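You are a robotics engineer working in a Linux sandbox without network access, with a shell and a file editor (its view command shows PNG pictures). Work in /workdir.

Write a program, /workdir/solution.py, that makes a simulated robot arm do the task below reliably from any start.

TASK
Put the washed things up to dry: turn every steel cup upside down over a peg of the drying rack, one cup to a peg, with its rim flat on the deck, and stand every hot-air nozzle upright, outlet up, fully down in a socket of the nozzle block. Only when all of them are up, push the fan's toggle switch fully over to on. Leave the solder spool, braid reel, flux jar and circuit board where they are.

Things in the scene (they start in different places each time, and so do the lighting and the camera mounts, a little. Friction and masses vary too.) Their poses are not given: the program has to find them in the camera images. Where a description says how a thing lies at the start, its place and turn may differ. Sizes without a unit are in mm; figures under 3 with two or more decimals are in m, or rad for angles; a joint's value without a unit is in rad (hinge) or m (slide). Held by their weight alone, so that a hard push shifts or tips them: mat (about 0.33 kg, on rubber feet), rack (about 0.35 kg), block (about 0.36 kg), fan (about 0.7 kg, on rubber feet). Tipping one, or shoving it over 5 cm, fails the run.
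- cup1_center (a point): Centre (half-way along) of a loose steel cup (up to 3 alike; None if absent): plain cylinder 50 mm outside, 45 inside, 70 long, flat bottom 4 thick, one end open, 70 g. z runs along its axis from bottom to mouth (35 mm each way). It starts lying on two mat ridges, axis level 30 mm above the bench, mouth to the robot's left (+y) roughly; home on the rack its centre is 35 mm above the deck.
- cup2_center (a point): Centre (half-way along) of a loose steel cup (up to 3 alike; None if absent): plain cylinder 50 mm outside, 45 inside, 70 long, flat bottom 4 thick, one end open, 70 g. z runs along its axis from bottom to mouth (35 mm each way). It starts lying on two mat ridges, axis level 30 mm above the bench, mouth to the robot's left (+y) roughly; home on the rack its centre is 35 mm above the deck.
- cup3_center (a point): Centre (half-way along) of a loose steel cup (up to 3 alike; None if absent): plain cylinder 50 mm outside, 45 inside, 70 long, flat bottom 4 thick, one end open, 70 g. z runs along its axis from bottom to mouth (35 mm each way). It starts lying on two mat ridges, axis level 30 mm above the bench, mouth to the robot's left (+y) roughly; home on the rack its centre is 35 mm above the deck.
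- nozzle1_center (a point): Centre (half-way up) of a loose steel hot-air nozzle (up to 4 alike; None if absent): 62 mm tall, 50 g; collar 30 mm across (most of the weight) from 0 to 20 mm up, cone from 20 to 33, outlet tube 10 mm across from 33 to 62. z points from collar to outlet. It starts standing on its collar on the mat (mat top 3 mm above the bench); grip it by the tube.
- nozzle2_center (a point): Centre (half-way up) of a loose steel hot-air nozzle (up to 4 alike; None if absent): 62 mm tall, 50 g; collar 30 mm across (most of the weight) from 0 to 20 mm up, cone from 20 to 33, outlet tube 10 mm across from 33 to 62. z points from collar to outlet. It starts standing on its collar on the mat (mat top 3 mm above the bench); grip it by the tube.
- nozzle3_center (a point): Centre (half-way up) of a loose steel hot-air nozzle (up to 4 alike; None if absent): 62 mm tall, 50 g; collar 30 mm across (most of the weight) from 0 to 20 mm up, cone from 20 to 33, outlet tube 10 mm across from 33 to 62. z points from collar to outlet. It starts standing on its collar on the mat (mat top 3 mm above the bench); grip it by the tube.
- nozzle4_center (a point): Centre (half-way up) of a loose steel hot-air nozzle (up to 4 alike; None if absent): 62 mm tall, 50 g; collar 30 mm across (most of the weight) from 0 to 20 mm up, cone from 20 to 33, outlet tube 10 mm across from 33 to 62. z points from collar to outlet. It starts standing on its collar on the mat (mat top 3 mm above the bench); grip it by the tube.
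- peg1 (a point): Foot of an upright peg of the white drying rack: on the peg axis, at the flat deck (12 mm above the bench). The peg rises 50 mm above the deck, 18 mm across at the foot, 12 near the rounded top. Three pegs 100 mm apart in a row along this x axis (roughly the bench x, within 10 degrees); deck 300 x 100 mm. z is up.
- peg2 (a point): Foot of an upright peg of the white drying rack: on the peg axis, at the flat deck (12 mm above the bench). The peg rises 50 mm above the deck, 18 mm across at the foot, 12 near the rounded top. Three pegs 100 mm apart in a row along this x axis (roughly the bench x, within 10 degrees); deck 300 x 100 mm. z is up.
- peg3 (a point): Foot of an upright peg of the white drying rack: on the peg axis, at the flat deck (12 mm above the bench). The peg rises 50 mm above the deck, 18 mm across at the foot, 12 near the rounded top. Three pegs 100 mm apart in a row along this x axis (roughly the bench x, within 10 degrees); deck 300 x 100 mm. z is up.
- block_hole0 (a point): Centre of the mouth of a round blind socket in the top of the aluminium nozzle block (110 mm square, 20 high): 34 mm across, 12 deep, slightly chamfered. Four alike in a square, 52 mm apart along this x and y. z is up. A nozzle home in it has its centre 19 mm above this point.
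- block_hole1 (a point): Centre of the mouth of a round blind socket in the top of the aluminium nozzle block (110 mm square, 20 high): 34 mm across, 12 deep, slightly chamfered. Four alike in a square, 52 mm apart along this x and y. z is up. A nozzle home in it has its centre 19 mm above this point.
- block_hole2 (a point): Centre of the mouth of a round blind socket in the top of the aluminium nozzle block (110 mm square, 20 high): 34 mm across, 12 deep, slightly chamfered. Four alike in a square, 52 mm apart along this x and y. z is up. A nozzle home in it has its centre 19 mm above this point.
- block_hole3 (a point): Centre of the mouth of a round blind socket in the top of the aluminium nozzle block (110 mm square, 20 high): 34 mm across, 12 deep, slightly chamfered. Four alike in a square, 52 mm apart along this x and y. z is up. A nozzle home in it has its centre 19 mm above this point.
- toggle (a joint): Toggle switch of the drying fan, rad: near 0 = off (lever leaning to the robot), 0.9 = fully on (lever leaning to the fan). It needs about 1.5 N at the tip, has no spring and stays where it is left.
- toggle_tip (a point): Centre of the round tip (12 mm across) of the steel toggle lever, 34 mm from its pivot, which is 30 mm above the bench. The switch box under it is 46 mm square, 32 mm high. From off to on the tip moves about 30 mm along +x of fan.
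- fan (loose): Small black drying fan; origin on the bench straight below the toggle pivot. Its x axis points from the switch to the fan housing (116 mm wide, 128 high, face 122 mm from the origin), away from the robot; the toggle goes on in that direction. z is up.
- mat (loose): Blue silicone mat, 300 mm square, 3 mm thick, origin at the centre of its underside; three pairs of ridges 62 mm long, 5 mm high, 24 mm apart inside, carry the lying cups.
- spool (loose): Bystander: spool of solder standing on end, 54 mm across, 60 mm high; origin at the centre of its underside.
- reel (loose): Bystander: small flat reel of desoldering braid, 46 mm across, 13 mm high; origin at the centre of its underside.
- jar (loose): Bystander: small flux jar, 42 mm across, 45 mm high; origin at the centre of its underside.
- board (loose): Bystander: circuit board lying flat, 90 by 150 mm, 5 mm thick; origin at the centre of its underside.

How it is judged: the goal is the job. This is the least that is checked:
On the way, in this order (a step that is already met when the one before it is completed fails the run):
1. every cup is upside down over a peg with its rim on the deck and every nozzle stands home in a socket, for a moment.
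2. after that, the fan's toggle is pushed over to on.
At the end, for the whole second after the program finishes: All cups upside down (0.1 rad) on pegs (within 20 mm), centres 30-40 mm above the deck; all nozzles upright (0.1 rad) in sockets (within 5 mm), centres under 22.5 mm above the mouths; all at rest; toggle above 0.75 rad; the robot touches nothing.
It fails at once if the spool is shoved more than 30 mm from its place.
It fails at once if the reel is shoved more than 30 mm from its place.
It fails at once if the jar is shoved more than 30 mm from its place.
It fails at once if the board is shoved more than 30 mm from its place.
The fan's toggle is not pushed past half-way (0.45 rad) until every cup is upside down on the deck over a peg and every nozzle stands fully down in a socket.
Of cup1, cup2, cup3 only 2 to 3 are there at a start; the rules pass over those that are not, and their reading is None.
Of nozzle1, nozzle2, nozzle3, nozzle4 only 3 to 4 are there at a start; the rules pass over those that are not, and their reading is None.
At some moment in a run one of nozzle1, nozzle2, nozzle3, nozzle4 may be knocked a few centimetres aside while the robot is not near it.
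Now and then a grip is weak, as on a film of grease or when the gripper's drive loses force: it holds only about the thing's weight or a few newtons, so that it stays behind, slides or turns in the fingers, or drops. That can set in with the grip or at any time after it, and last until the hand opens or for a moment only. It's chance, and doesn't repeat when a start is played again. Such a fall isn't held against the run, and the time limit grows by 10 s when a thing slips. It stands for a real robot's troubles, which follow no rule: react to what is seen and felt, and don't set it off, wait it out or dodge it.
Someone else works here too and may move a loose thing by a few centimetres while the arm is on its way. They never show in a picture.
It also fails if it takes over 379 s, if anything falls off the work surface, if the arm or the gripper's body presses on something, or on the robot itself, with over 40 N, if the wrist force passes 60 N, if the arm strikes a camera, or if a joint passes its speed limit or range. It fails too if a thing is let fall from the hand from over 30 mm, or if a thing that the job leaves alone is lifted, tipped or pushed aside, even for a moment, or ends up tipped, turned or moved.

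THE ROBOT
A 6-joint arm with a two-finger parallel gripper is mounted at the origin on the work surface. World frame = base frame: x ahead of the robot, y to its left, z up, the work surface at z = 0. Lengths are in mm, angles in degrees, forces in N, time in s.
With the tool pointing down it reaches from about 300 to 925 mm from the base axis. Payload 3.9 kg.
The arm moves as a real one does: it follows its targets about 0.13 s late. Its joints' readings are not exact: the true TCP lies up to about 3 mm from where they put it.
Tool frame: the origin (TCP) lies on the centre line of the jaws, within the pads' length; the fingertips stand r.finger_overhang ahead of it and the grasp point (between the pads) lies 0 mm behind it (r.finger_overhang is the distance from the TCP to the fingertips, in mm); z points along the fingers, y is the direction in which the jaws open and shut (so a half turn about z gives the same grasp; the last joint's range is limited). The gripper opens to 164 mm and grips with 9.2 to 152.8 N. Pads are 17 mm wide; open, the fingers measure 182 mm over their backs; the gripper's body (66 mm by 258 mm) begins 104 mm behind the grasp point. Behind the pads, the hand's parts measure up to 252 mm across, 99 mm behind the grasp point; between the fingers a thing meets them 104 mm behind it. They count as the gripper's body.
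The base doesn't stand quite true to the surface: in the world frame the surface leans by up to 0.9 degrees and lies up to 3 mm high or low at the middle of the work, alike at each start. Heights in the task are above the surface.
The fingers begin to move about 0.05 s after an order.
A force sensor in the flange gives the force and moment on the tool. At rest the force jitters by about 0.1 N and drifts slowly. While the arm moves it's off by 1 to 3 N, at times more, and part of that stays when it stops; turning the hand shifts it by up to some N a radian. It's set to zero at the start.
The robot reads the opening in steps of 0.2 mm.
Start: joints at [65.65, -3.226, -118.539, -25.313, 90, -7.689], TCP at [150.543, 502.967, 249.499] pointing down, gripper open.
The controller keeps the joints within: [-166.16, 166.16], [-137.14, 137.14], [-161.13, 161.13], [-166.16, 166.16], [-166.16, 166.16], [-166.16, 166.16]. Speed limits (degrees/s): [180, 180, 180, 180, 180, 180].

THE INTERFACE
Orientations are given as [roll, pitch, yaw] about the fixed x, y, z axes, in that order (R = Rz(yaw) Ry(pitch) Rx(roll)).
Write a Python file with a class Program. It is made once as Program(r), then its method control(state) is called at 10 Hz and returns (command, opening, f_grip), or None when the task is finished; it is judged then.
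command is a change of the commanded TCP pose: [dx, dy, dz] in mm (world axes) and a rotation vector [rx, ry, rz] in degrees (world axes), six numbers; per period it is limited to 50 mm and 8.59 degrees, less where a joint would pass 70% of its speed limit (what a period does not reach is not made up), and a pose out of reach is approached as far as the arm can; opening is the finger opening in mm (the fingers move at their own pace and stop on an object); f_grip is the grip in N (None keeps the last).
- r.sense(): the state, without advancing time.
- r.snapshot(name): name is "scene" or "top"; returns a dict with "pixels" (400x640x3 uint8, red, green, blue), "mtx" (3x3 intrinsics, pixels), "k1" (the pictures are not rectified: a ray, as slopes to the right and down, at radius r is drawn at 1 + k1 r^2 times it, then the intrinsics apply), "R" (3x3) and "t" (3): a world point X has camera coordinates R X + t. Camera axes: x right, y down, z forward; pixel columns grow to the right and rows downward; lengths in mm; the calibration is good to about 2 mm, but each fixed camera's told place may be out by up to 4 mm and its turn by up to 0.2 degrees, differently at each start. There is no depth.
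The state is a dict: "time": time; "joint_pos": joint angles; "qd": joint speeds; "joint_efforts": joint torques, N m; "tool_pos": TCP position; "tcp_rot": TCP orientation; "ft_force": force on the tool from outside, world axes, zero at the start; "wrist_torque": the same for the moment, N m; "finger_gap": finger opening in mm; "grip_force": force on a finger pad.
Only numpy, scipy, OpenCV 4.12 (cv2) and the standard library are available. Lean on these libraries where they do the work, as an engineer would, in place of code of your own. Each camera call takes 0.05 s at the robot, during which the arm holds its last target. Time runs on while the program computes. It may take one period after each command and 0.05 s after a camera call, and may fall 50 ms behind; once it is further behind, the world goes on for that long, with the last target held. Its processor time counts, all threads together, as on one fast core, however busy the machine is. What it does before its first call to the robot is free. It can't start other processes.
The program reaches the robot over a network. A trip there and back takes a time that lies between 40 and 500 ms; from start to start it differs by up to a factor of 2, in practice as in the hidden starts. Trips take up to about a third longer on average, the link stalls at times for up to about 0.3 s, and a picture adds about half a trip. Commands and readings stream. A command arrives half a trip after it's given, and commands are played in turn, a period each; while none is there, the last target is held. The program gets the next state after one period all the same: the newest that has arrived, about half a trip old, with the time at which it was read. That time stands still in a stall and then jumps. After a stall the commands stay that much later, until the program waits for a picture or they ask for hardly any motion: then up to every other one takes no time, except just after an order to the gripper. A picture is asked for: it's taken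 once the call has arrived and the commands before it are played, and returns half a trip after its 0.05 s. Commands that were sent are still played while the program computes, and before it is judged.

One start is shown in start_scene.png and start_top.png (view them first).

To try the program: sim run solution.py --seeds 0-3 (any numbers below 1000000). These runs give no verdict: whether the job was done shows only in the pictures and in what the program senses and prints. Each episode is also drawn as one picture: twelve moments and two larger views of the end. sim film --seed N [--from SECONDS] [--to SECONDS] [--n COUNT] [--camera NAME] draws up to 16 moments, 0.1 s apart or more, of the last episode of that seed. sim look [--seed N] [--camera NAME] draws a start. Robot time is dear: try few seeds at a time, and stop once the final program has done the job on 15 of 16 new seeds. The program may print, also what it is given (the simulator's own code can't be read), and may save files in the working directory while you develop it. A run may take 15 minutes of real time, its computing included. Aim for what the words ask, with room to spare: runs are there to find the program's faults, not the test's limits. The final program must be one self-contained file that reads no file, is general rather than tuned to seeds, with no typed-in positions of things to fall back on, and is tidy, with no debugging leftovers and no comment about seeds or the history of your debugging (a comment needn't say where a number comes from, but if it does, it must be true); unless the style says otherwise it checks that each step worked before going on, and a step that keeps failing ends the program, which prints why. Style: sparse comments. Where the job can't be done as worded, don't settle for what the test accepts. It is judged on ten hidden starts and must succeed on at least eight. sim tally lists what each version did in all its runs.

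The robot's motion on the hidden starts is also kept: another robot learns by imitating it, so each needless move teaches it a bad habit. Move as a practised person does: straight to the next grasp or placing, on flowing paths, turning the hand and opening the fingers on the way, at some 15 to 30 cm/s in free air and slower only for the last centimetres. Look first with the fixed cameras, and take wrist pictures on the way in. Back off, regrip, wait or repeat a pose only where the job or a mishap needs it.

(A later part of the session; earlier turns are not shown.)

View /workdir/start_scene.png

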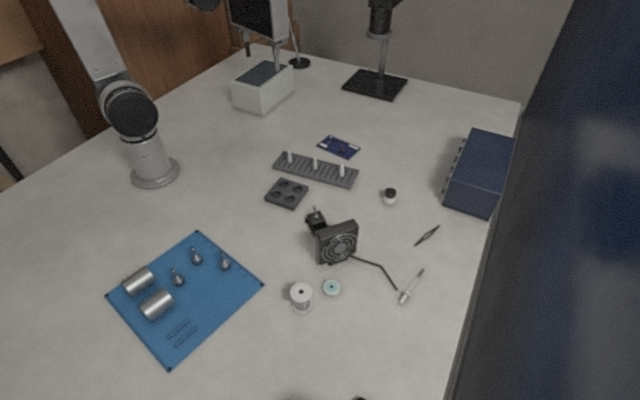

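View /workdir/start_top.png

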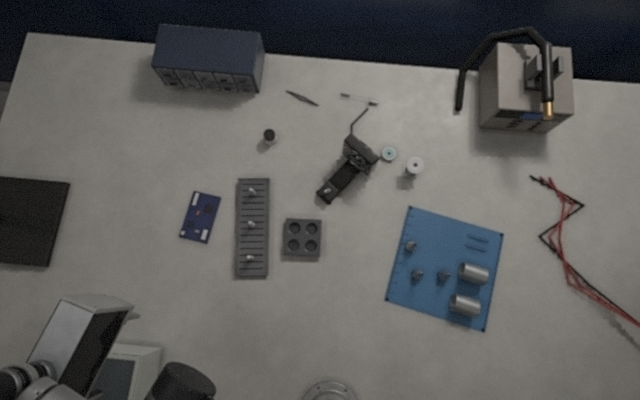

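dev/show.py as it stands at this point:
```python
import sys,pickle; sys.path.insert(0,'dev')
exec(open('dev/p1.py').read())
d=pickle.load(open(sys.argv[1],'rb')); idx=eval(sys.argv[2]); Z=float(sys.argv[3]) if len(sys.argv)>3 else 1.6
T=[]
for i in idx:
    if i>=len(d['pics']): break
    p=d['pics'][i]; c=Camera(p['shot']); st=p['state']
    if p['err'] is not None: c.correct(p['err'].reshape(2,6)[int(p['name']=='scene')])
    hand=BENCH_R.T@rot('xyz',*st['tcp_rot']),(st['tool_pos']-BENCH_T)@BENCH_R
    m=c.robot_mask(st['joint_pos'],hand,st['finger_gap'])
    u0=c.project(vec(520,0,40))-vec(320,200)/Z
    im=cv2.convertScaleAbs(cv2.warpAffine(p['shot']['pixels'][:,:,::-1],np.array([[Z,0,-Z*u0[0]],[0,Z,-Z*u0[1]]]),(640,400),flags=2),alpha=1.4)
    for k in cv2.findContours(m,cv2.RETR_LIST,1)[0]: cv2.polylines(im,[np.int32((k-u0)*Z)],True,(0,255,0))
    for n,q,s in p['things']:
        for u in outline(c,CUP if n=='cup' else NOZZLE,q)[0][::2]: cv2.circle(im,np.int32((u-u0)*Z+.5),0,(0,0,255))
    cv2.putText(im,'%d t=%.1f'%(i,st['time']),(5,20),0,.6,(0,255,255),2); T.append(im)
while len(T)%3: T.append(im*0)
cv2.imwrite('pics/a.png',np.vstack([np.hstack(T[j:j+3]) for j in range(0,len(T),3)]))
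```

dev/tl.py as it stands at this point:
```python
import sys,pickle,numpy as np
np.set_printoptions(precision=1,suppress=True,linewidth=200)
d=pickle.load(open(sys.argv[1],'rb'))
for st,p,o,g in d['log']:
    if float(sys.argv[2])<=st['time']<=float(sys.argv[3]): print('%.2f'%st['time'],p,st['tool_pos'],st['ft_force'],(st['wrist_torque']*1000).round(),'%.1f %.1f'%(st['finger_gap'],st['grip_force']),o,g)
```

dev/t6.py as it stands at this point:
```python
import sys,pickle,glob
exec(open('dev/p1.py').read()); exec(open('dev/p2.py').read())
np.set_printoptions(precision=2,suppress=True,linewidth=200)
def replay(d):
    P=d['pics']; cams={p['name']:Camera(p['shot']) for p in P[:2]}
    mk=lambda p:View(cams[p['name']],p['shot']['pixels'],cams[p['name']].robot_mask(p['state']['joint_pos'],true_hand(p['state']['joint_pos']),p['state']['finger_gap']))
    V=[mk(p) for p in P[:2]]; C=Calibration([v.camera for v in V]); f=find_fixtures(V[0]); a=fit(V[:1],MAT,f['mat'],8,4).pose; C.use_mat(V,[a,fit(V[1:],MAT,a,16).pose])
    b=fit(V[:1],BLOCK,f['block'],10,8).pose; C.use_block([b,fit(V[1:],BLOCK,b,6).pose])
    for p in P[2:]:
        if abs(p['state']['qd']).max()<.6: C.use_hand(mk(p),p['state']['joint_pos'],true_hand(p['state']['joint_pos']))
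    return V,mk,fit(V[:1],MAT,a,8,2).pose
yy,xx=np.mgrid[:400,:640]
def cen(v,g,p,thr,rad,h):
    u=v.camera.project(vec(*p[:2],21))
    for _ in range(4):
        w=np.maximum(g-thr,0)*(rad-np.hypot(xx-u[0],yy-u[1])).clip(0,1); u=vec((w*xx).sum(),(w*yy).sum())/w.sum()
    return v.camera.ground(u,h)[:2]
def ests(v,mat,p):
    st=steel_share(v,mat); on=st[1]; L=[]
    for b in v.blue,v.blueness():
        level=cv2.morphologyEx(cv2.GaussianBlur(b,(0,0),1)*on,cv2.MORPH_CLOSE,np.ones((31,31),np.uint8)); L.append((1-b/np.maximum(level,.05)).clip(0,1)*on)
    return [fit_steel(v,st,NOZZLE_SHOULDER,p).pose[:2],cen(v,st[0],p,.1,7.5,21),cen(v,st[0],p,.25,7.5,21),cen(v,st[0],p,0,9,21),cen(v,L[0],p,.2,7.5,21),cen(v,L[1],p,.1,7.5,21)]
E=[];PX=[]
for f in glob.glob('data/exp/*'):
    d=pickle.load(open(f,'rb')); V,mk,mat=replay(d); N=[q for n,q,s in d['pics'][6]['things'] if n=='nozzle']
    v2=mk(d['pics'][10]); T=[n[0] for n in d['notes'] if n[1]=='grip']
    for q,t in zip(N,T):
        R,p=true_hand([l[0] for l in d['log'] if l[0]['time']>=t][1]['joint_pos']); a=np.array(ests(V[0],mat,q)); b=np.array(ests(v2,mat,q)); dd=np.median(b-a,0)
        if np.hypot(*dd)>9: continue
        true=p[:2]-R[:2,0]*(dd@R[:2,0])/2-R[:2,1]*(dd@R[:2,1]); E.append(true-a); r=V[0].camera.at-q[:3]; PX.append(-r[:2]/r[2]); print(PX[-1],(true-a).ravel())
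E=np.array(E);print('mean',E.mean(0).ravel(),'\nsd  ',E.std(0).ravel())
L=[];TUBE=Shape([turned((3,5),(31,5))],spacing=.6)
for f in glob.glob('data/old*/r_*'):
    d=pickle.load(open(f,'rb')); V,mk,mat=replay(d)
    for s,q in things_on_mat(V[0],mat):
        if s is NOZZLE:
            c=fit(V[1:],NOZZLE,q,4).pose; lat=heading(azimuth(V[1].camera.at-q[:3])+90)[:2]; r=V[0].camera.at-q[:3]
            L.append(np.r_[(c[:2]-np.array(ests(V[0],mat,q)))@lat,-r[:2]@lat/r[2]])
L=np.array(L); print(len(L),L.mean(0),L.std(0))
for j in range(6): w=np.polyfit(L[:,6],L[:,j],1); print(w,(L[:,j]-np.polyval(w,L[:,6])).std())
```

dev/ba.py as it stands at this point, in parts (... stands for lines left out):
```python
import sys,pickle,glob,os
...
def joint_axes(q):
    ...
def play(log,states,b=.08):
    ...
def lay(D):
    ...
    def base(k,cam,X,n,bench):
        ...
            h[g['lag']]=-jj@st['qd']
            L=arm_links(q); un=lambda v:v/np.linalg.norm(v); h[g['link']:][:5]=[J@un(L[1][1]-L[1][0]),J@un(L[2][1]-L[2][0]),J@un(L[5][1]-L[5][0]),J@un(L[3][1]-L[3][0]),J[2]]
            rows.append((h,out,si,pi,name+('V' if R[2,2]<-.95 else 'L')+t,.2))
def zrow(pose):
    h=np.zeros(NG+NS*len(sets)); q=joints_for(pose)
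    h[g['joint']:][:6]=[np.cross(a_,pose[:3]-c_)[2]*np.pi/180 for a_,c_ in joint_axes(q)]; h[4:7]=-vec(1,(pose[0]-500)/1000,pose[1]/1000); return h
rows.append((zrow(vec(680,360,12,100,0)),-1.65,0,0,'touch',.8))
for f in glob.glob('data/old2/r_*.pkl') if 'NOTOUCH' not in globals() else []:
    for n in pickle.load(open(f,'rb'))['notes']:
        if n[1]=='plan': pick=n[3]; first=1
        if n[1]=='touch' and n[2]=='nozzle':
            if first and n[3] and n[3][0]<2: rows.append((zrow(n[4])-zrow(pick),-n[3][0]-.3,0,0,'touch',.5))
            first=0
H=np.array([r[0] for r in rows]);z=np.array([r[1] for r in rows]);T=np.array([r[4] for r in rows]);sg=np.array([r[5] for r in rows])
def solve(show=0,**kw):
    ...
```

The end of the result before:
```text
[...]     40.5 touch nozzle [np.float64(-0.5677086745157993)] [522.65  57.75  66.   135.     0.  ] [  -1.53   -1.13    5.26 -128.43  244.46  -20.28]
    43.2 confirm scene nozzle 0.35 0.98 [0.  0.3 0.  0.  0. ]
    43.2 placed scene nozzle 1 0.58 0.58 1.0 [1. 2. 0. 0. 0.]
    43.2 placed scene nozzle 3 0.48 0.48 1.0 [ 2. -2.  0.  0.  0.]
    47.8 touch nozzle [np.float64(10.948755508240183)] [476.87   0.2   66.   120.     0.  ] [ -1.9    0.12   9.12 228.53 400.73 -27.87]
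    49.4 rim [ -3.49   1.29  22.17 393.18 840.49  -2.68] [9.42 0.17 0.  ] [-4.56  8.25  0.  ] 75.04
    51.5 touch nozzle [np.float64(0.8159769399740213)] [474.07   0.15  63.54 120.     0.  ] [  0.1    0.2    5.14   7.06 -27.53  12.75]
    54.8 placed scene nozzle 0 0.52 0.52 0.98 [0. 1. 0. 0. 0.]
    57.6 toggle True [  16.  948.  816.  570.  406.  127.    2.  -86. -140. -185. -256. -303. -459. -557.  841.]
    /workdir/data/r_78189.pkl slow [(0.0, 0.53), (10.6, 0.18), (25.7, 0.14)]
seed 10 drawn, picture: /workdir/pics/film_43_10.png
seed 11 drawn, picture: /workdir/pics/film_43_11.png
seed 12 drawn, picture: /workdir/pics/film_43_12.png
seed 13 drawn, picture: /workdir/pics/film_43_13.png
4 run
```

```bash
cd /workdir; mkdir -p data/b1; mv data/r_*.pkl data/b1/; grep -B8 -A8 "mat has been" /tmp/o.txt | cut -c1-200; python3 dev/show.py data/b1/r_46397.pkl "[0,1,8,10,11,12,13,14]" 1.8; cp pics/a.png pics/b.png;  python3 dev/show.py data/b1/r_111619.pkl "[0,1,8,9,10,11,12,13,14,16,17,18,19,20,21]" 1.8
```

View /workdir/pics/b.png

View /workdir/pics/a.png

```text
    41.4 calib scene [-0.07  0.05  0.  ]
    41.4 fixture block scene 0.86 0.86 [0.06 0.   0.   0.   0.  ]
    43.9 touch nozzle [np.float64(-0.6317897960172729)] [503.35  27.14  66.   135.     0.  ] [ -0.06   0.97   4.5  222.86 220.07   2.45]
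    46.1 confirm scene nozzle 0.07 0.84 [ 7.4 10.8  0.   0.   0. ]
    A nozzle is not where it was.
    46.7 calib top [-0.  0.  0.]
    46.7 fixture mat top 0.9 0.68 [ 5.27 -0.17  0.    0.    0.  ]
    46.7 fixture again 0.94 0.68 [ 5.32 -0.23  0.    0.5   0.  ]
    The mat has been moved.
    46.7 fixture rack top 0.85 0.64 [-0.06  0.79  0.    0.    0.  ]
    46.7 fixture block top 0.89 0.94 [ 1.52 -0.91  0.    0.    0.  ]
    46.7 fixture fan top 0.99 1.0 [-0.05  0.01  0.    0.    0.  ]
    46.7 sharpen nozzle 0.0 0.0 [  1.5 -10.5   0.    0.    0. ]
    46.7 find nozzle [(0.56, 0.45, array([670. , 171.2,  27. , 163. ,  90. ])), (0.54, 0.54, array([688.7, 168.2,  43. ,   0. ,   0. ])), (0.51, 0.7, array([504.7, 184.3,  43. ,   0. ,   0. ]))] 0.19
    46.7 found [670.  171.2  27.  163.   90. ] None True False
    Stopped: a nozzle lies where the hand cannot take it
    /workdir/data/r_46397.pkl slow [(0.0, 0.54), (10.6, 0.16), (36.9, 0.14), (45.7, 0.46)]
```

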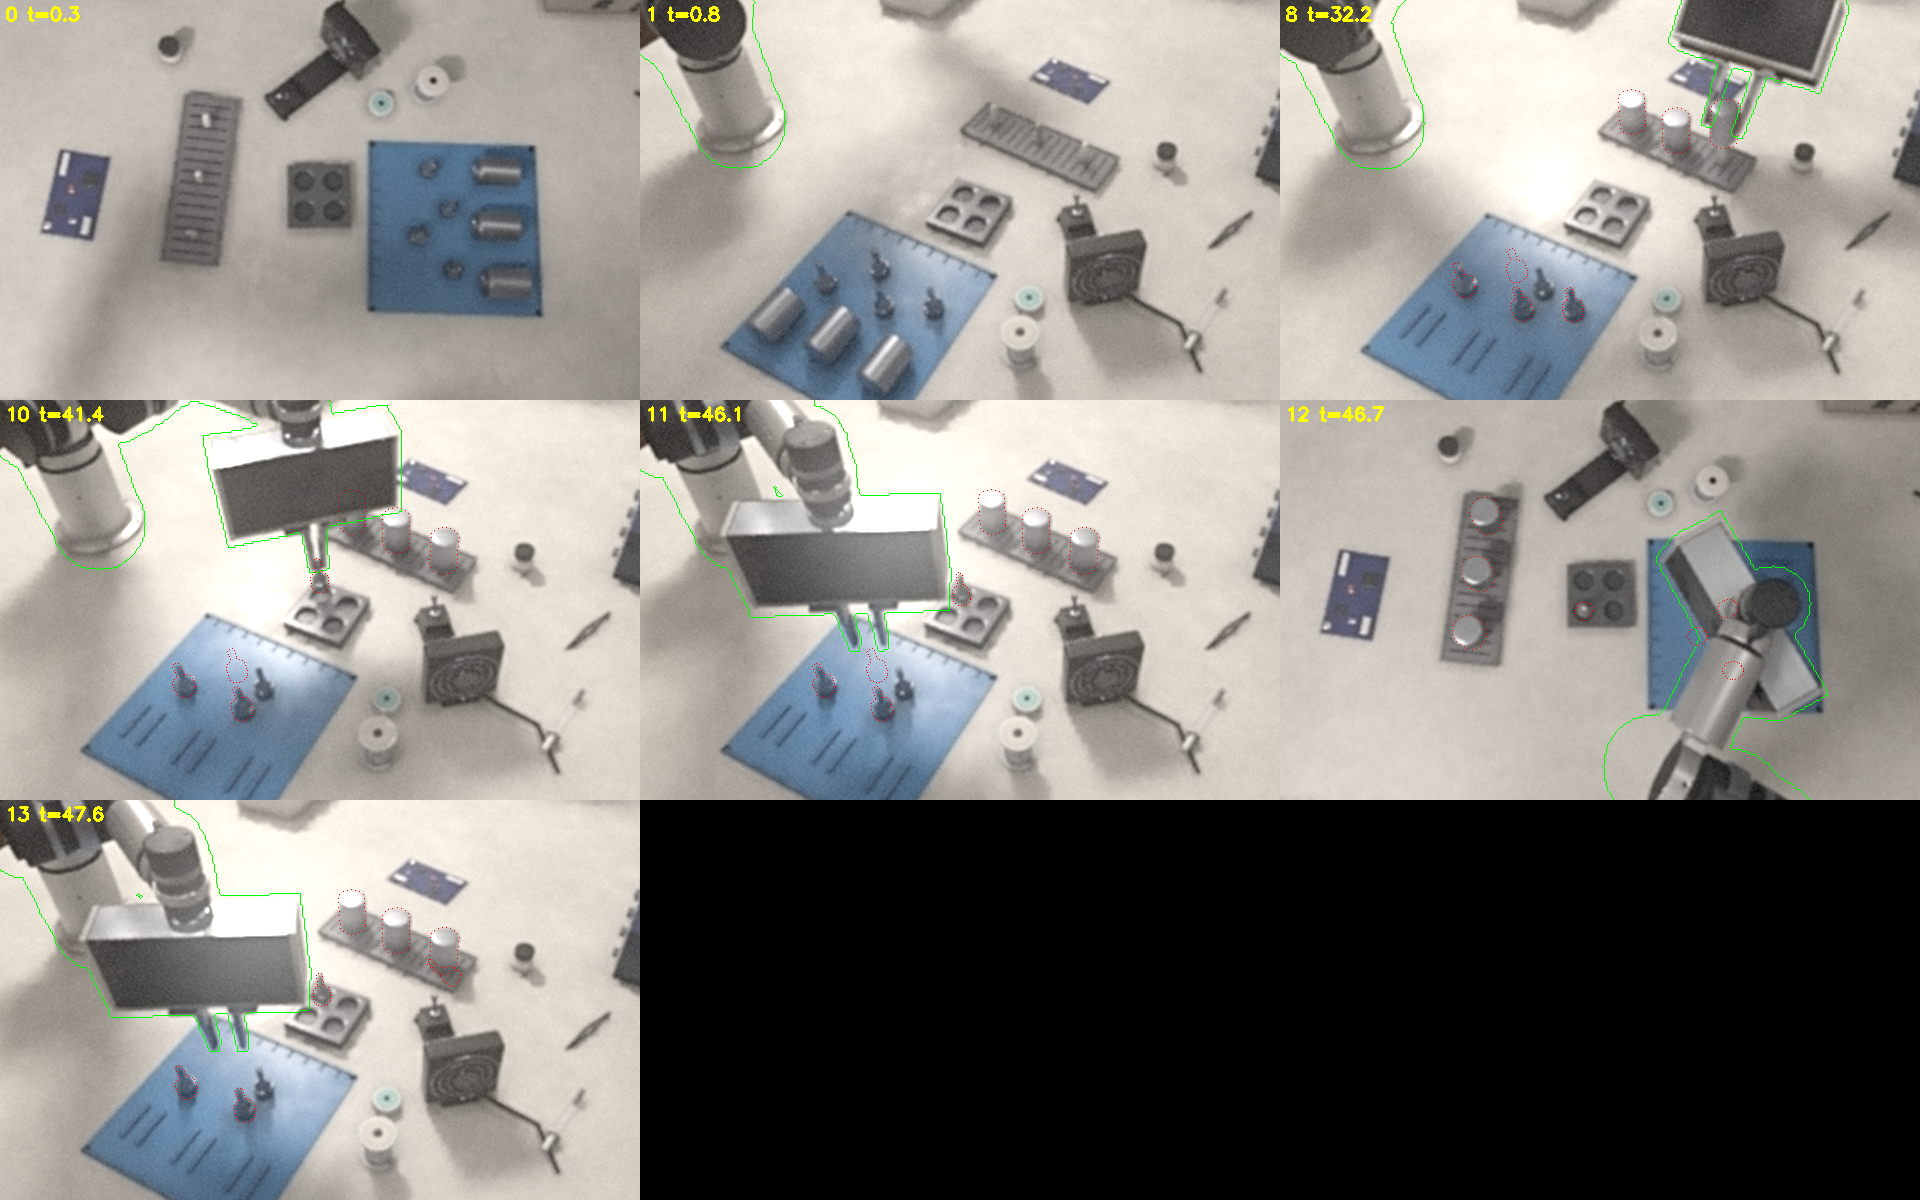

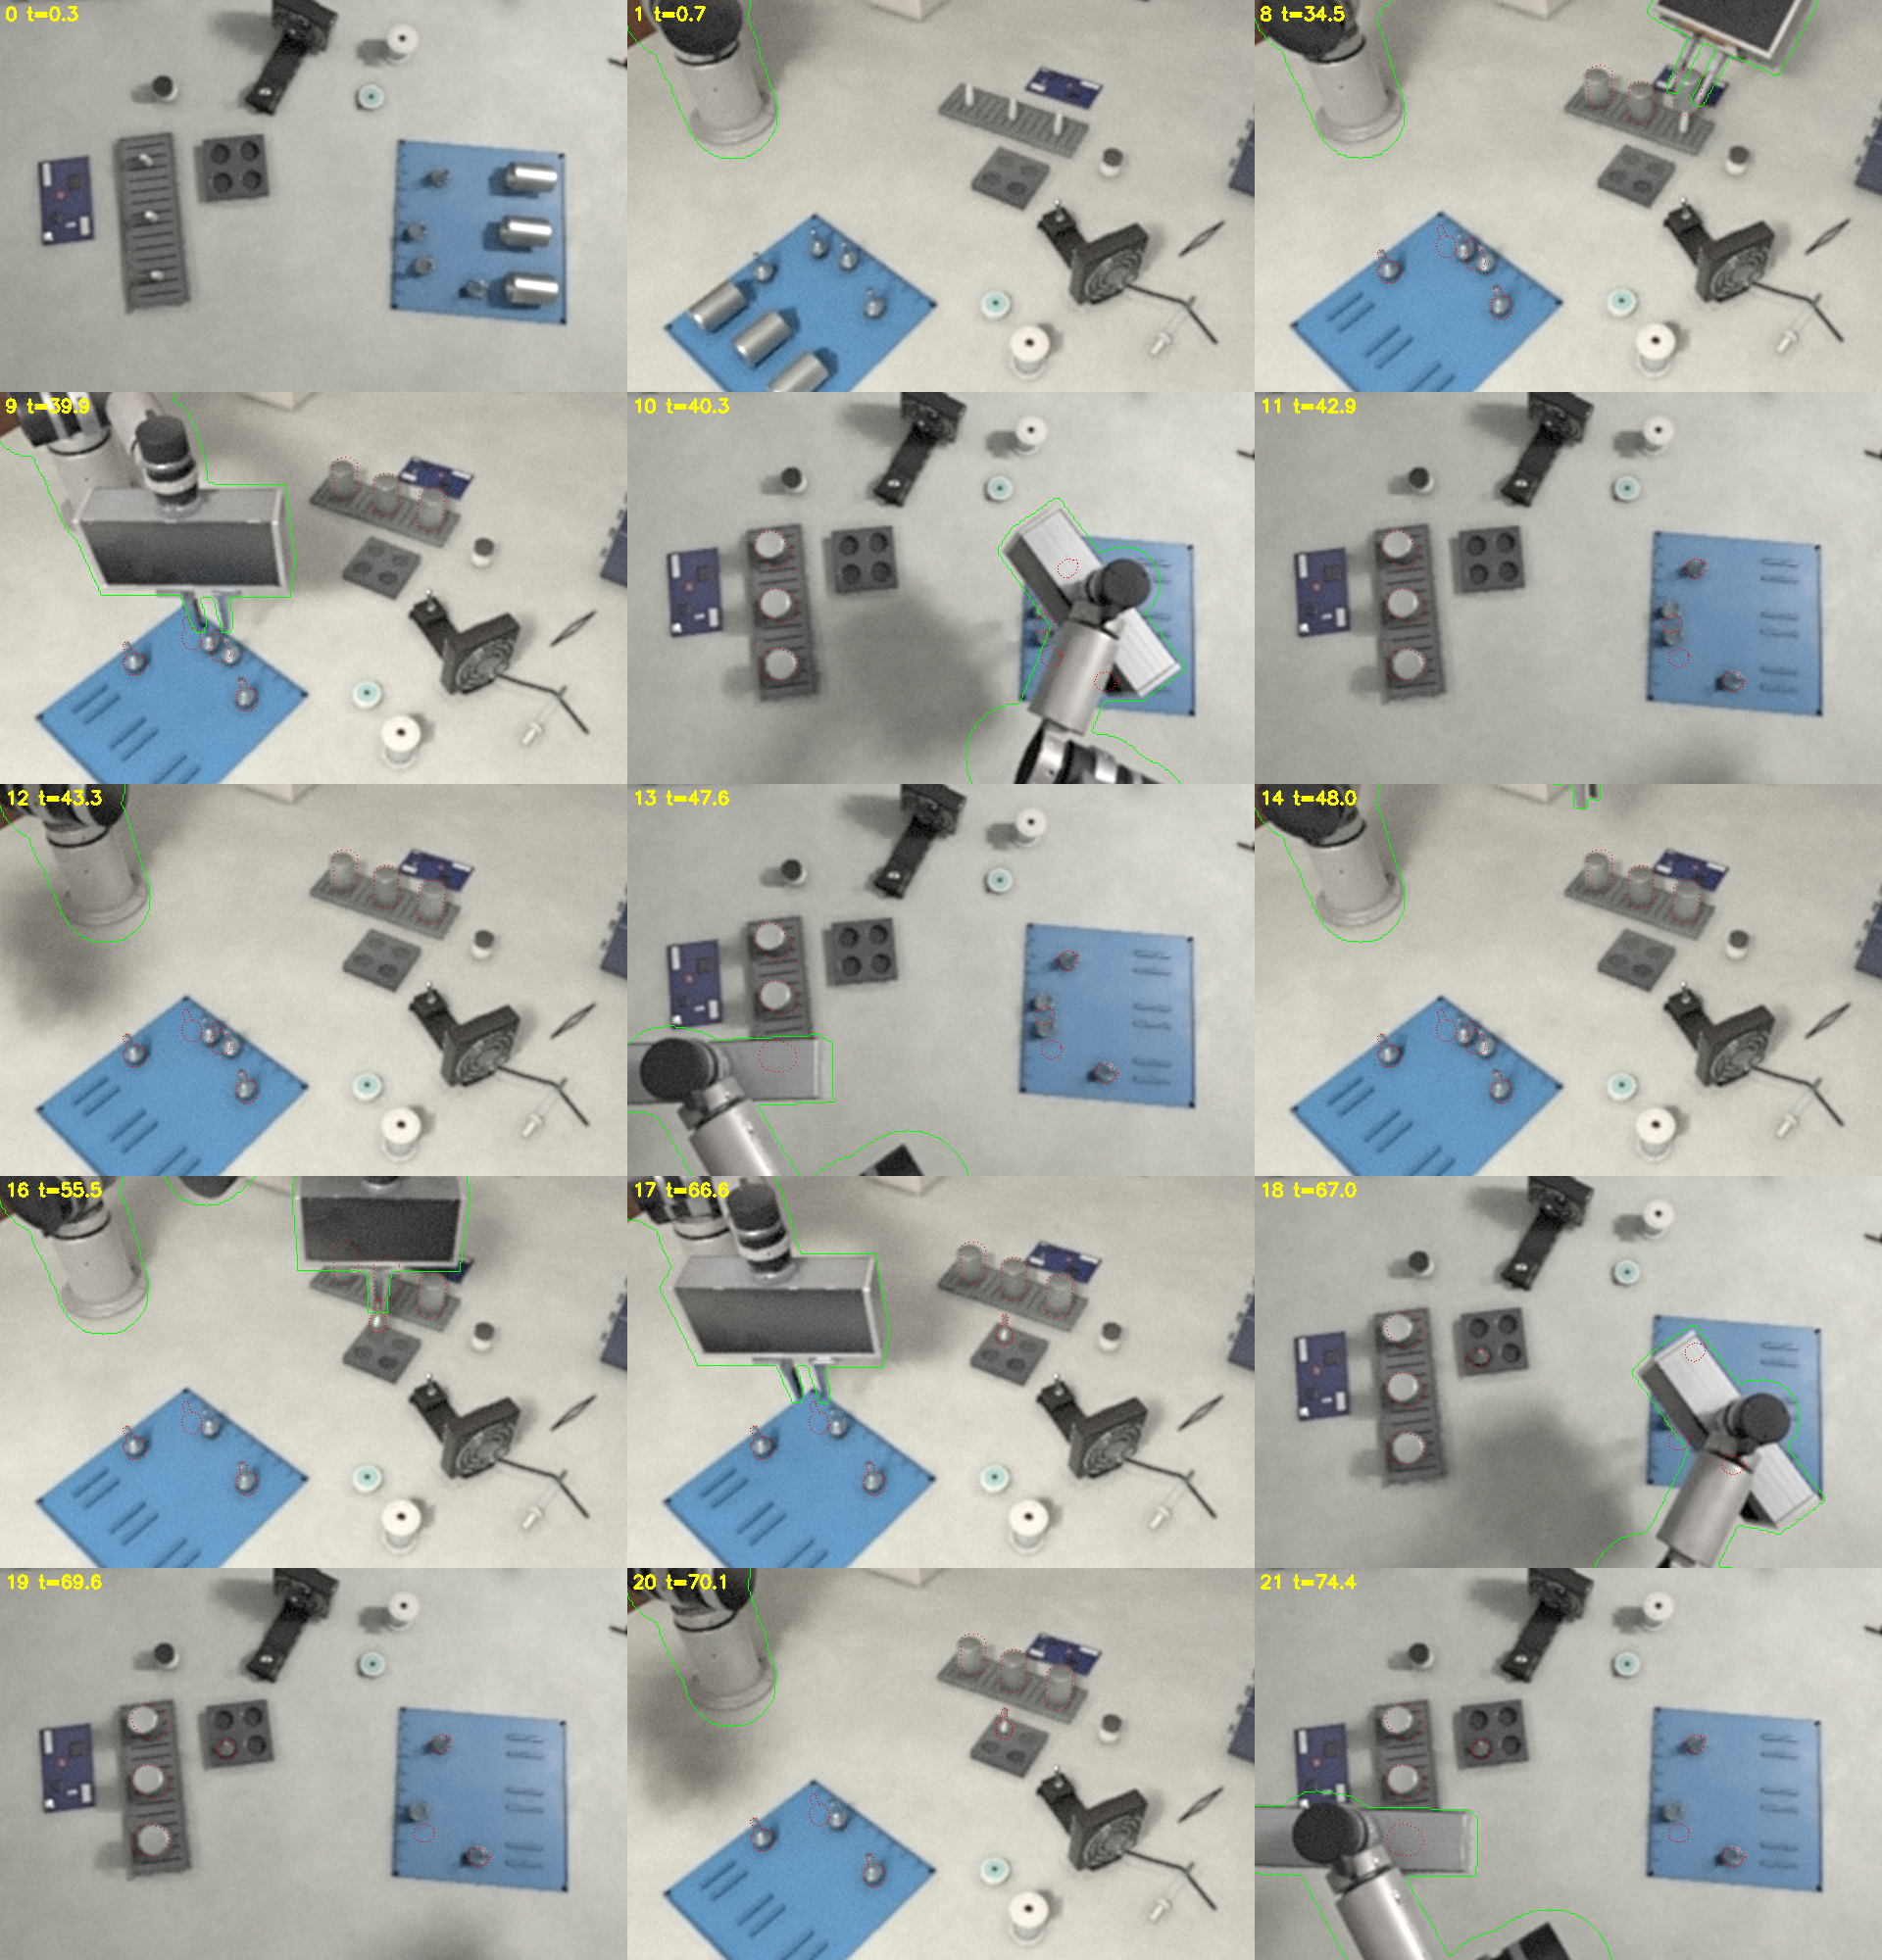

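```bash
cd /workdir; cat > dev/t8.py <<'E'
src=open('dev/t6.py').read().split("E=[];PX=[]")[0]; exec(src)
import time
for f in sorted(glob.glob('data/b1/r_*')+glob.glob('data/old2/r_*')):
    d=pickle.load(open(f,'rb')); V,mk,mat=replay(d); print(f,mat)
    first={'top':V[0],'scene':V[1]}; out=[]
    for p in d['pics'][2:14]:
        v=mk(p); hid=v.hidden|v.camera.mask([placed(q,s) for n,q,_ in p['things']+d['pics'][2]['things'] for s in (CUP if n=='cup' else NOZZLE).solids],2)
        t=time.process_time(); r=track(first[p['name']],mat,v,hid,mat,MAT.solids[0],8,(0,)); t=time.process_time()-t
        out.append('%s %.0f (%.1f,%.1f) %.2f'%(p['name'][0],p['state']['time'],*(r.pose-mat)[:2],r.seen))
    print(' | '.join(out),t)
    print('   rims',[(round(n[0]),n[3][:2]) for n in d['notes'] if n[1]=='rim'])
E
python3 dev/t8.py; python3 dev/tl.py data/b1/r_46397.pkl 5 10
```

```text
data/b1/r_111619.pkl [ 447.1  -288.96    0.     -8.97    0.  ]
t 6 (0.1,-0.0) 0.51 | s 12 (-0.2,-0.0) 0.46 | t 12 (-0.1,-0.0) 0.52 | t 18 (0.0,-0.1) 0.50 | s 23 (-0.1,-0.1) 0.46 | t 29 (0.3,-0.2) 0.50 | s 34 (-0.1,-0.1) 0.46 | s 40 (-0.1,-0.1) 0.43 | t 40 (0.1,-0.2) 0.29 | t 43 (0.2,-0.2) 0.52 | s 43 (-0.1,-0.1) 0.46 | t 48 (0.2,-0.1) 0.52 0.011167099999999985
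   rims [(59, array([5.86, 0.04])), (62, array([ 11.49, -17.37]))]
data/b1/r_46397.pkl [ 485.4 -235.2    0.     0.     0. ]
t 6 (0.2,-0.1) 0.63 | s 11 (1.0,0.3) 0.51 | t 12 (1.2,0.0) 0.66 | t 17 (1.1,0.2) 0.63 | s 22 (2.3,0.3) 0.51 | t 27 (2.5,0.1) 0.62 | s 32 (4.5,0.1) 0.51 | s 37 (5.2,0.1) 0.36 | s 41 (4.4,0.1) 0.51 | s 46 (4.6,0.2) 0.47 | t 47 (5.3,-0.2) 0.45 | s 48 (4.6,0.2) 0.47 0.011393140000000024
   rims []
data/b1/r_54526.pkl [ 444.54 -307.99    0.    -41.41    0.  ]
t 6 (-0.4,0.1) 0.65 | s 11 (-1.4,1.0) 0.61 | t 12 (-1.5,1.2) 0.66 | s 18 (-1.4,1.2) 0.58 | s 24 (-0.4,0.1) 0.61 | s 30 (-0.5,0.0) 0.59 | s 33 (-0.5,0.0) 0.62 | s 39 (-0.4,-0.1) 0.47 | t 39 (-0.2,-0.1) 0.28 | s 40 (-0.3,-0.0) 0.41 | s 44 (-0.5,-0.0) 0.62 | s 52 (-0.1,-0.1) 0.30 0.010325239999999791
   rims [(47, array([15.62, -0.63]))]
data/b1/r_78189.pkl [ 496.69 -276.36    0.     -7.13    0.  ]
t 6 (-0.1,-0.1) 0.68 | s 11 (-0.5,0.0) 0.59 | t 11 (-0.4,0.1) 0.70 | t 17 (-0.3,0.0) 0.67 | s 21 (-0.2,0.0) 0.59 | s 26 (-0.1,0.2) 0.52 | s 30 (-0.1,0.1) 0.59 | s 35 (-0.1,0.2) 0.45 | s 38 (-0.2,0.1) 0.60 | s 43 (-0.1,0.1) 0.58 | s 46 (-0.2,0.1) 0.60 | s 55 (0.1,0.1) 0.60 0.010379469999999724
   rims [(49, array([9.42, 0.17]))]
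data/old2/r_114888.pkl [ 531.   -253.5     0.    -17.93    0.  ]
t 6 (-0.2,-0.1) 0.54 | s 11 (-0.5,0.0) 0.59 | t 12 (-0.5,0.1) 0.56 | t 12 (-0.6,0.1) 0.56 | t 19 (-0.7,0.0) 0.54 | s 24 (-1.0,0.2) 0.59 | t 24 (-1.0,0.2) 0.55 | t 30 (-1.0,0.2) 0.55 | s 36 (-1.2,0.3) 0.59 | s 41 (-1.3,0.3) 0.56 | s 46 (-1.3,0.3) 0.59 | s 54 (-1.5,0.3) 0.44 0.009709619999999752
   rims [(47, array([  2.04, -10.75])), (72, array([ 12.43, -37.43]))]
data/old2/r_28766.pkl [ 547.68 -220.18    0.     -9.93    0.  ]
t 6 (-0.1,0.0) 0.73 | s 11 (-0.8,0.0) 0.52 | t 11 (-0.8,0.1) 0.76 | t 12 (-0.8,0.1) 0.76 | t 18 (-0.8,0.1) 0.73 | s 23 (-1.0,0.1) 0.53 | s 28 (-1.1,0.1) 0.51 | s 31 (-1.1,0.1) 0.53 | s 37 (-1.3,0.0) 0.41 | s 41 (-1.1,0.1) 0.53 | s 47 (-1.2,0.1) 0.45 | s 51 (-1.1,0.1) 0.53 0.009611429999999643
   rims [(33, array([-13.63, -92.31])), (43, array([-63.59,  40.48]))]
data/old2/r_49896.pkl [ 523.47 -210.54    0.    -17.32    0.  ]
t 6 (0.1,-0.0) 0.63 | s 11 (0.2,-0.1) 0.51 | t 11 (0.1,-0.0) 0.66 | t 17 (0.1,-0.0) 0.64 | s 22 (1.1,-0.4) 0.52 | s 27 (1.1,-0.3) 0.50 | s 31 (1.1,-0.3) 0.52 | s 38 (1.0,-0.2) 0.52 | t 39 (1.1,-0.3) 0.48 | s 41 (1.1,-0.3) 0.52 | s 45 (1.1,-0.3) 0.52 | s 50 (1.2,-0.4) 0.46 0.00977534999999996
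   rims [(33, array([-18.67, -29.8 ])), (65, array([-9.82, -9.32])), (68, array([-22.59, -11.44])), (70, array([ -54.45, -133.27]))]
data/old2/r_98645.pkl [ 470.06 -157.33    0.      8.33    0.  ]
t 6 (0.0,-0.2) 0.66 | s 10 (-0.0,0.1) 0.58 | t 11 (-0.1,0.1) 0.68 | t 17 (0.2,-0.1) 0.64 | s 22 (0.3,0.2) 0.58 | t 22 (0.4,0.2) 0.68 | s 28 (0.3,0.2) 0.58 | s 31 (0.4,0.2) 0.58 | s 37 (0.4,0.4) 0.56 | s 41 (0.4,0.2) 0.59 | s 49 (0.3,0.3) 0.52 | s 53 (0.3,0.3) 0.59 0.0099556999999999
   rims [(33, array([-168.17,  167.44])), (43, array([10.97, -7.26]))]
5.05 [ 393.1 -345.6  100.8   89.8  -44.7] [ 428.3 -226.6  147. ] [0.  0.4 0.1] [-1433.    65.    15.] 74.0 0.0 74 0
5.15 [ 391.9 -348.4   92.1   89.9  -45. ] [ 423.  -252.4  142.6] [-1.9 -4.9 -1.1] [-1990.   118.    20.] 74.0 0.0 74 0
5.26 [ 391.8 -348.7   89.    89.9  -45. ] [ 419.6 -266.4  139.9] [0.1 3.8 0.6] [-1212.    36.   -16.] 74.0 0.0 74 0
5.35 [ 391.8 -348.7   89.    89.9  -45. ] [ 415.9 -282.1  136.8] [0.6 2.2 0.8] [-1366.     4.    -8.] 74.0 0.0 74 0
5.39 [ 391.8 -348.7   89.    89.9  -45. ] [ 413.5 -291.4  134.5] [0.8 1.7 0.5] [-1459.     4.    -7.] 74.0 0.0 74 0
5.54 [ 391.8 -348.7   89.    89.9  -45. ] [ 403.1 -323.7  122. ] [-0.7 -1.4  0.1] [-1801.    50.    14.] 74.0 0.0 74 0
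5.54 [ 391.8 -345.7   87.8   89.9  -45. ] [ 403.1 -323.7  122. ] [-0.7 -1.4  0.1] [-1801.    50.    14.] 74.0 0.0 74 0
6.24 [ 391.9 -337.7   83.    89.9  -45. ] [ 393.  -348.9   92.5] [-0.4  1.1  0.3] [-1732.   -20.    23.] 74.0 0.0 74 0
6.33 [ 392.  -330.    74.7   89.9  -45. ] [ 392.9 -348.9   92.4] [0.1 0.6 0.6] [-1743.     6.    21.] 74.0 0.0 74 0
6.45 [ 392.1 -324.5   63.6   89.9  -45. ] [ 392.9 -349.    92.3] [0.1 1.2 0.5] [-1752.    -9.    28.] 74.0 0.0 74 0
6.56 [ 392.2 -321.1   51.2   89.9  -45. ] [ 392.9 -349.1   91.8] [-0.1 -0.4  1.3] [-1804.   -30.     0.] 74.0 0.0 74 0
6.66 [ 392.2 -319.4   38.5   89.9  -45. ] [ 392.5 -345.2   89.4] [-0.2 -0.7  0.3] [-1741.    -1.     1.] 74.0 0.0 74 0
6.76 [ 392.2 -318.9   28.9   89.9  -45. ] [ 392.8 -338.3   84.5] [-0.3 -0.3  1.4] [-1723.   -19.    -4.] 74.0 0.0 74 0
6.85 [ 392.2 -318.9   25.8   89.9  -45. ] [ 393.1 -331.8   77.4] [-0.6  0.7  1.6] [-1655.     3.    -0.] 74.0 0.0 74 0
6.94 [ 392.2 -318.9   25.8   89.9  -45. ] [ 393.3 -327.    68.8] [-0.3  0.5  1.5] [-1675.   -13.   -19.] 74.0 0.0 0.0 0
7.06 [ 392.2 -318.9   25.8   89.9  -45. ] [ 393.4 -322.9   55.9] [0.6 0.5 0.7] [-1682.    -5.     0.] 74.0 0.0 0.0 0
7.13 [ 392.2 -318.9   25.8   89.9  -45. ] [ 393.4 -321.4   47.1] [0.  0.7 0.2] [-1753.   -23.    17.] 74.0 0.0 0.0 0
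7.22 [ 392.2 -318.9   25.8   89.9  -45. ] [ 393.4 -320.3   37.6] [ 0.1 -0.2 -0.3] [-1845.   -39.    -1.] 74.0 0.0 0.0 0
7.32 [ 392.2 -318.9   25.8   89.9  -45. ] [ 393.3 -319.8   31.8] [ 0.   0.5 -0.1] [-1822.   -27.     5.] 73.3 0.0 0.0 0
7.45 [ 392.2 -318.9   25.8   89.9  -45. ] [ 393.5 -319.8   29.4] [-0.4  0.7  0.9] [-1766.   -29.     2.] 57.9 0.0 0.0 0
7.56 [ 392.2 -318.9   28.9   89.9  -45. ] [ 393.3 -319.9   29.1] [-3.1  0.1  3.1] [-1376.   449.   439.] 49.9 11.0 0.0 0
7.65 [ 392.2 -318.9   38.5   89.9  -45. ] [ 393.3 -319.9   29. ] [-3.7  0.5  4.2] [-1149.   531.   512.] 49.9 11.0 0.0 0
7.72 [ 392.2 -318.9   54.5   89.9  -45. ] [ 393.3 -319.9   29. ] [-3.7  0.1  4.9] [-1031.   610.   590.] 49.9 11.0 0.0 0
7.85 [ 392.2 -318.9   76.5   89.9  -45. ] [ 393.3 -319.9   29. ] [-4.6 -0.3  6.5] [-836.  756.  716.] 49.9 11.0 0.0 0
7.94 [ 392.7 -315.3   97.1   89.9  -44.4] [ 393.3 -319.9   29. ] [-4.3 -0.6  6. ] [-969.  703.  675.] 49.9 11.0 0.0 0
8.01 [ 394.1 -304.6  113.1   89.9  -42.6] [ 393.4 -319.3   29.6] [-0.4 -0.4 -0.9] [-1953.   -58.   -53.] 49.9 11.0 0.0 0
8.16 [ 396.5 -286.   125.9   89.9  -39.5] [ 393.  -318.4   38.5] [-0.6  1.4 -1.9] [-1991.    -5.    12.] 49.9 11.0 0.0 0
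8.25 [ 399.9 -260.5  134.4   89.9  -35.1] [ 393.3 -318.7   50.7] [-1.   0.5 -1.8] [-1990.    -7.    13.] 49.9 11.0 0.0 0
8.36 [ 403.4 -233.3  138.6   89.9  -30.5] [ 393.5 -318.7   71.1] [-0.8  0.2 -0.5] [-1961.     5.    17.] 49.9 11.0 0.0 0
8.46 [ 407.  -205.9  139.9   89.9  -25.9] [ 394.1 -316.5   91. ] [-1.8  0.5 -1.8] [-1900.   130.   122.] 49.9 11.0 0.0 0
8.53 [ 410.6 -178.4  140.    89.9  -21.3] [ 395.4 -312.1  104.6] [-0.6 -3.1 -0.1] [-2032.   -26.   -30.] 49.9 11.0 0.0 0
8.64 [ 414.1 -150.9  140.    89.9  -16.6] [ 397.2 -297.4  120.7] [-1.6 -2.   0.8] [-1902.    50.    42.] 49.9 11.0 0.0 0
8.74 [ 417.7 -123.3  140.    89.9  -12. ] [ 400.3 -276.5  131.9] [-1.2 -1.6 -0.3] [-1662.    20.    15.] 49.9 11.0 0.0 0
8.84 [421.2 -95.8 140.   89.9  -7.4] [ 404.  -251.   138.9] [-1.6 -0.6 -0.1] [-1439.     3.   -10.] 49.9 11.0 0.0 0
8.96 [424.8 -68.3 140.   89.9  -2.7] [ 408.3 -219.1  142.4] [-1.5 -0.4 -0.1] [-1226.   -17.   -28.] 49.9 11.0 0.0 0
9.06 [428.3 -40.8 140.   89.9   1.9] [ 411.8 -191.3  143. ] [-0.  -0.8 -0.8] [-1024.     3.   -18.] 49.9 11.0 0.0 0
9.14 [431.8 -13.3 140.   89.9   6.6] [ 414.7 -168.1  142.9] [0.1 0.5 0.3] [-869.   -5.  -23.] 49.9 11.0 0.0 0
9.23 [435.2  14.2 140.   89.9  11.2] [ 417.9 -142.6  142.7] [-0.2 -1.5 -0.1] [-688.  -17.  -42.] 49.9 11.0 0.0 0
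9.35 [438.7  41.7 140.   89.9  15.8] [ 421.9 -110.3  142.4] [-0.3 -1.5 -1.1] [-433.   -9.  -26.] 49.9 11.0 0.0 0
9.46 [442.1  69.2 140.   89.9  20.5] [425.4 -80.2 142.1] [-0.5 -1.8 -1.4] [-200.  -10.  -21.] 49.9 11.0 0.0 0
9.54 [445.6  96.8 140.   89.9  25.1] [428.2 -57.2 142. ] [-1.2 -0.4 -0.1] [-16.  -3. -49.] 49.9 11.0 0.0 0
9.65 [449.  124.3 139.5  89.9  29.7] [431.9 -27.3 142.3] [-0.5 -0.2 -0.3] [198. -27. -43.] 49.9 11.0 0.0 0
9.75 [452.4 151.7 137.8  89.9  34.4] [434.2   0.3 141.2] [-0.7 -1.6 -0.6] [417.  40. -43.] 49.9 11.0 0.0 0
9.86 [455.6 177.2 134.5  89.9  38.7] [438.   30.  141.2] [-1.3 -1.3  0.1] [641. -20. -50.] 49.9 11.0 0.0 0
9.96 [457.9 196.5 129.5  89.9  42. ] [441.3  57.5 141. ] [-1.1 -1.7  0. ] [856. -10. -48.] 49.9 11.0 0.0 0
```

```bash
cd /workdir; cat > dev/ins.py <<'E'
import pickle,glob,sys,numpy as np
np.set_printoptions(precision=1,suppress=True,linewidth=250)
for f in sys.argv[1:]:
    d=pickle.load(open(f,'rb')); print(f); buf=[]
    for n in d['notes']:
        if n[1]=='push' and np.ndim(n[2])==0: buf.append(np.r_[n[2],n[3]])
        if n[1]=='touch':
            b=np.array(buf); buf=[]
            if n[2]!='nozzle': continue
            s=''
            for lo,hi in (13,17),(11.5,13),(10,11.5),(8,10),(4,8),(1,4),(-9,1):
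                k=(b[:,0]>lo)&(b[:,0]<=hi)
                s+=' | %4.0f %4.0f %4.1f'%(-b[k,5].mean()/3,b[k,4].mean()/3,b[k,3].mean()) if k.any() else ' |'+' '*15
            print('%5.1f'%n[0],n[4][[0,1,3]],s)
E
echo "cols: lateral force cN (x,y) from moment, Fz; heights 17-13,13-11.5,11.5-10,10-8,8-4,4-1,<1"; python3 dev/ins.py data/b1/*
```

```text
cols: lateral force cN (x,y) from moment, Fz; heights 17-13,13-11.5,11.5-10,10-8,8-4,4-1,<1
data/b1/r_111619.pkl
 57.0 [559.9 154.7 120. ]  |    1  -11 -0.4 |   -1  -17  0.1 | -157    8  8.1 |                |                |                |               
 60.1 [557.1 154.7 120. ]  |   -9    4  0.6 |  -55   18  3.4 | -276   85 11.8 |                |                |                |               
 63.7 [555.6 157.  120. ]  |   -1    1  0.1 |   -2    1  0.3 |   -1   -0  0.5 |   -5    3  1.1 | -123  -71  8.5 |                |               
 84.5 [612.3 152.2 120. ]  |   -3   -8  0.2 |    1  -12 -0.0 |   -4  -10  0.1 |   -6  -12  0.2 |   -2   -8  0.0 |   -6   -6 -0.3 |  -82  -36  3.8
 93.7 [562.6  97.9 120. ]  |  -12   -5  0.4 |   -6   -2  0.1 |   -8   -0  0.2 |   -7    4  0.4 |  -12   -0  0.6 |   -7   -1  0.4 |  -62  -25  2.7
104.8 [614.6 100.2 -30. ]  |    1    6  0.4 |   -6   -2  0.5 |   -6   -3  0.4 |   -4    3  0.5 |   -1   -2  0.5 |   -1   -0  0.4 |  -11  -14  1.5
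data/b1/r_46397.pkl
 43.9 [503.4  27.1 135. ]  |   -2   -1 -0.0 |   -2   -4  0.4 |  -26   14  1.0 |  -20   11  0.8 |  -29   13  0.3 |  -25   10  0.4 |  -52   44  2.4
data/b1/r_54526.pkl
 35.9 [458.7  73.5 -30. ]  |   -0    2  0.2 |   -1    1  0.2 |   -0   -1 -0.1 |    1    0  0.5 |    2   -0  0.2 |   -2    1 -0.2 |   -4   23  2.4
 45.5 [510.6  70.3 -30. ]  |    1    0  0.3 |   -0   -0  0.2 | -139    8  8.3 |                |                |                |               
 49.3 [507.8  70.4 -30. ]  |   -4    0 -0.2 |   -5    0 -0.3 |  -13   30  0.6 |  -13   32  0.5 |  -15   28  0.6 |  -11   27  0.3 |  -13  -17  2.7
 58.4 [454.6  21.6 -30. ]  |    5   -8  0.6 |    4   -6  0.8 |    7   -9  0.4 |    6   -8  0.8 |    8  -10  0.2 |   14  -14  0.3 |   15   31  3.1
data/b1/r_78189.pkl
 32.2 [471.   51.9 135. ]  |    2   -0 -0.3 |    5   -6  0.2 |    5   -6  0.5 |    1   -4  0.2 |    1   -5  0.2 |    3   -7  0.5 |  -48  -26  3.7
 40.5 [522.6  57.8 135. ]  |    4   -6  0.6 |    5   -7  0.6 |    4   -9  0.7 |    2   -7  0.6 |    4   -4  0.6 |    1   -4  0.5 |  -37  -25  3.0
 47.8 [476.9   0.2 120. ]  |    0   -4 -0.0 |    2   -4  0.7 |  -95   54  6.5 |                |                |                |               
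 51.5 [474.1   0.2 120. ]  |   -1   -5  0.3 |  -12   18  1.6 |   17   60  0.1 |   33   65  0.6 |   37   71  0.5 |   36   73  0.3 |    9    2  5.1
```

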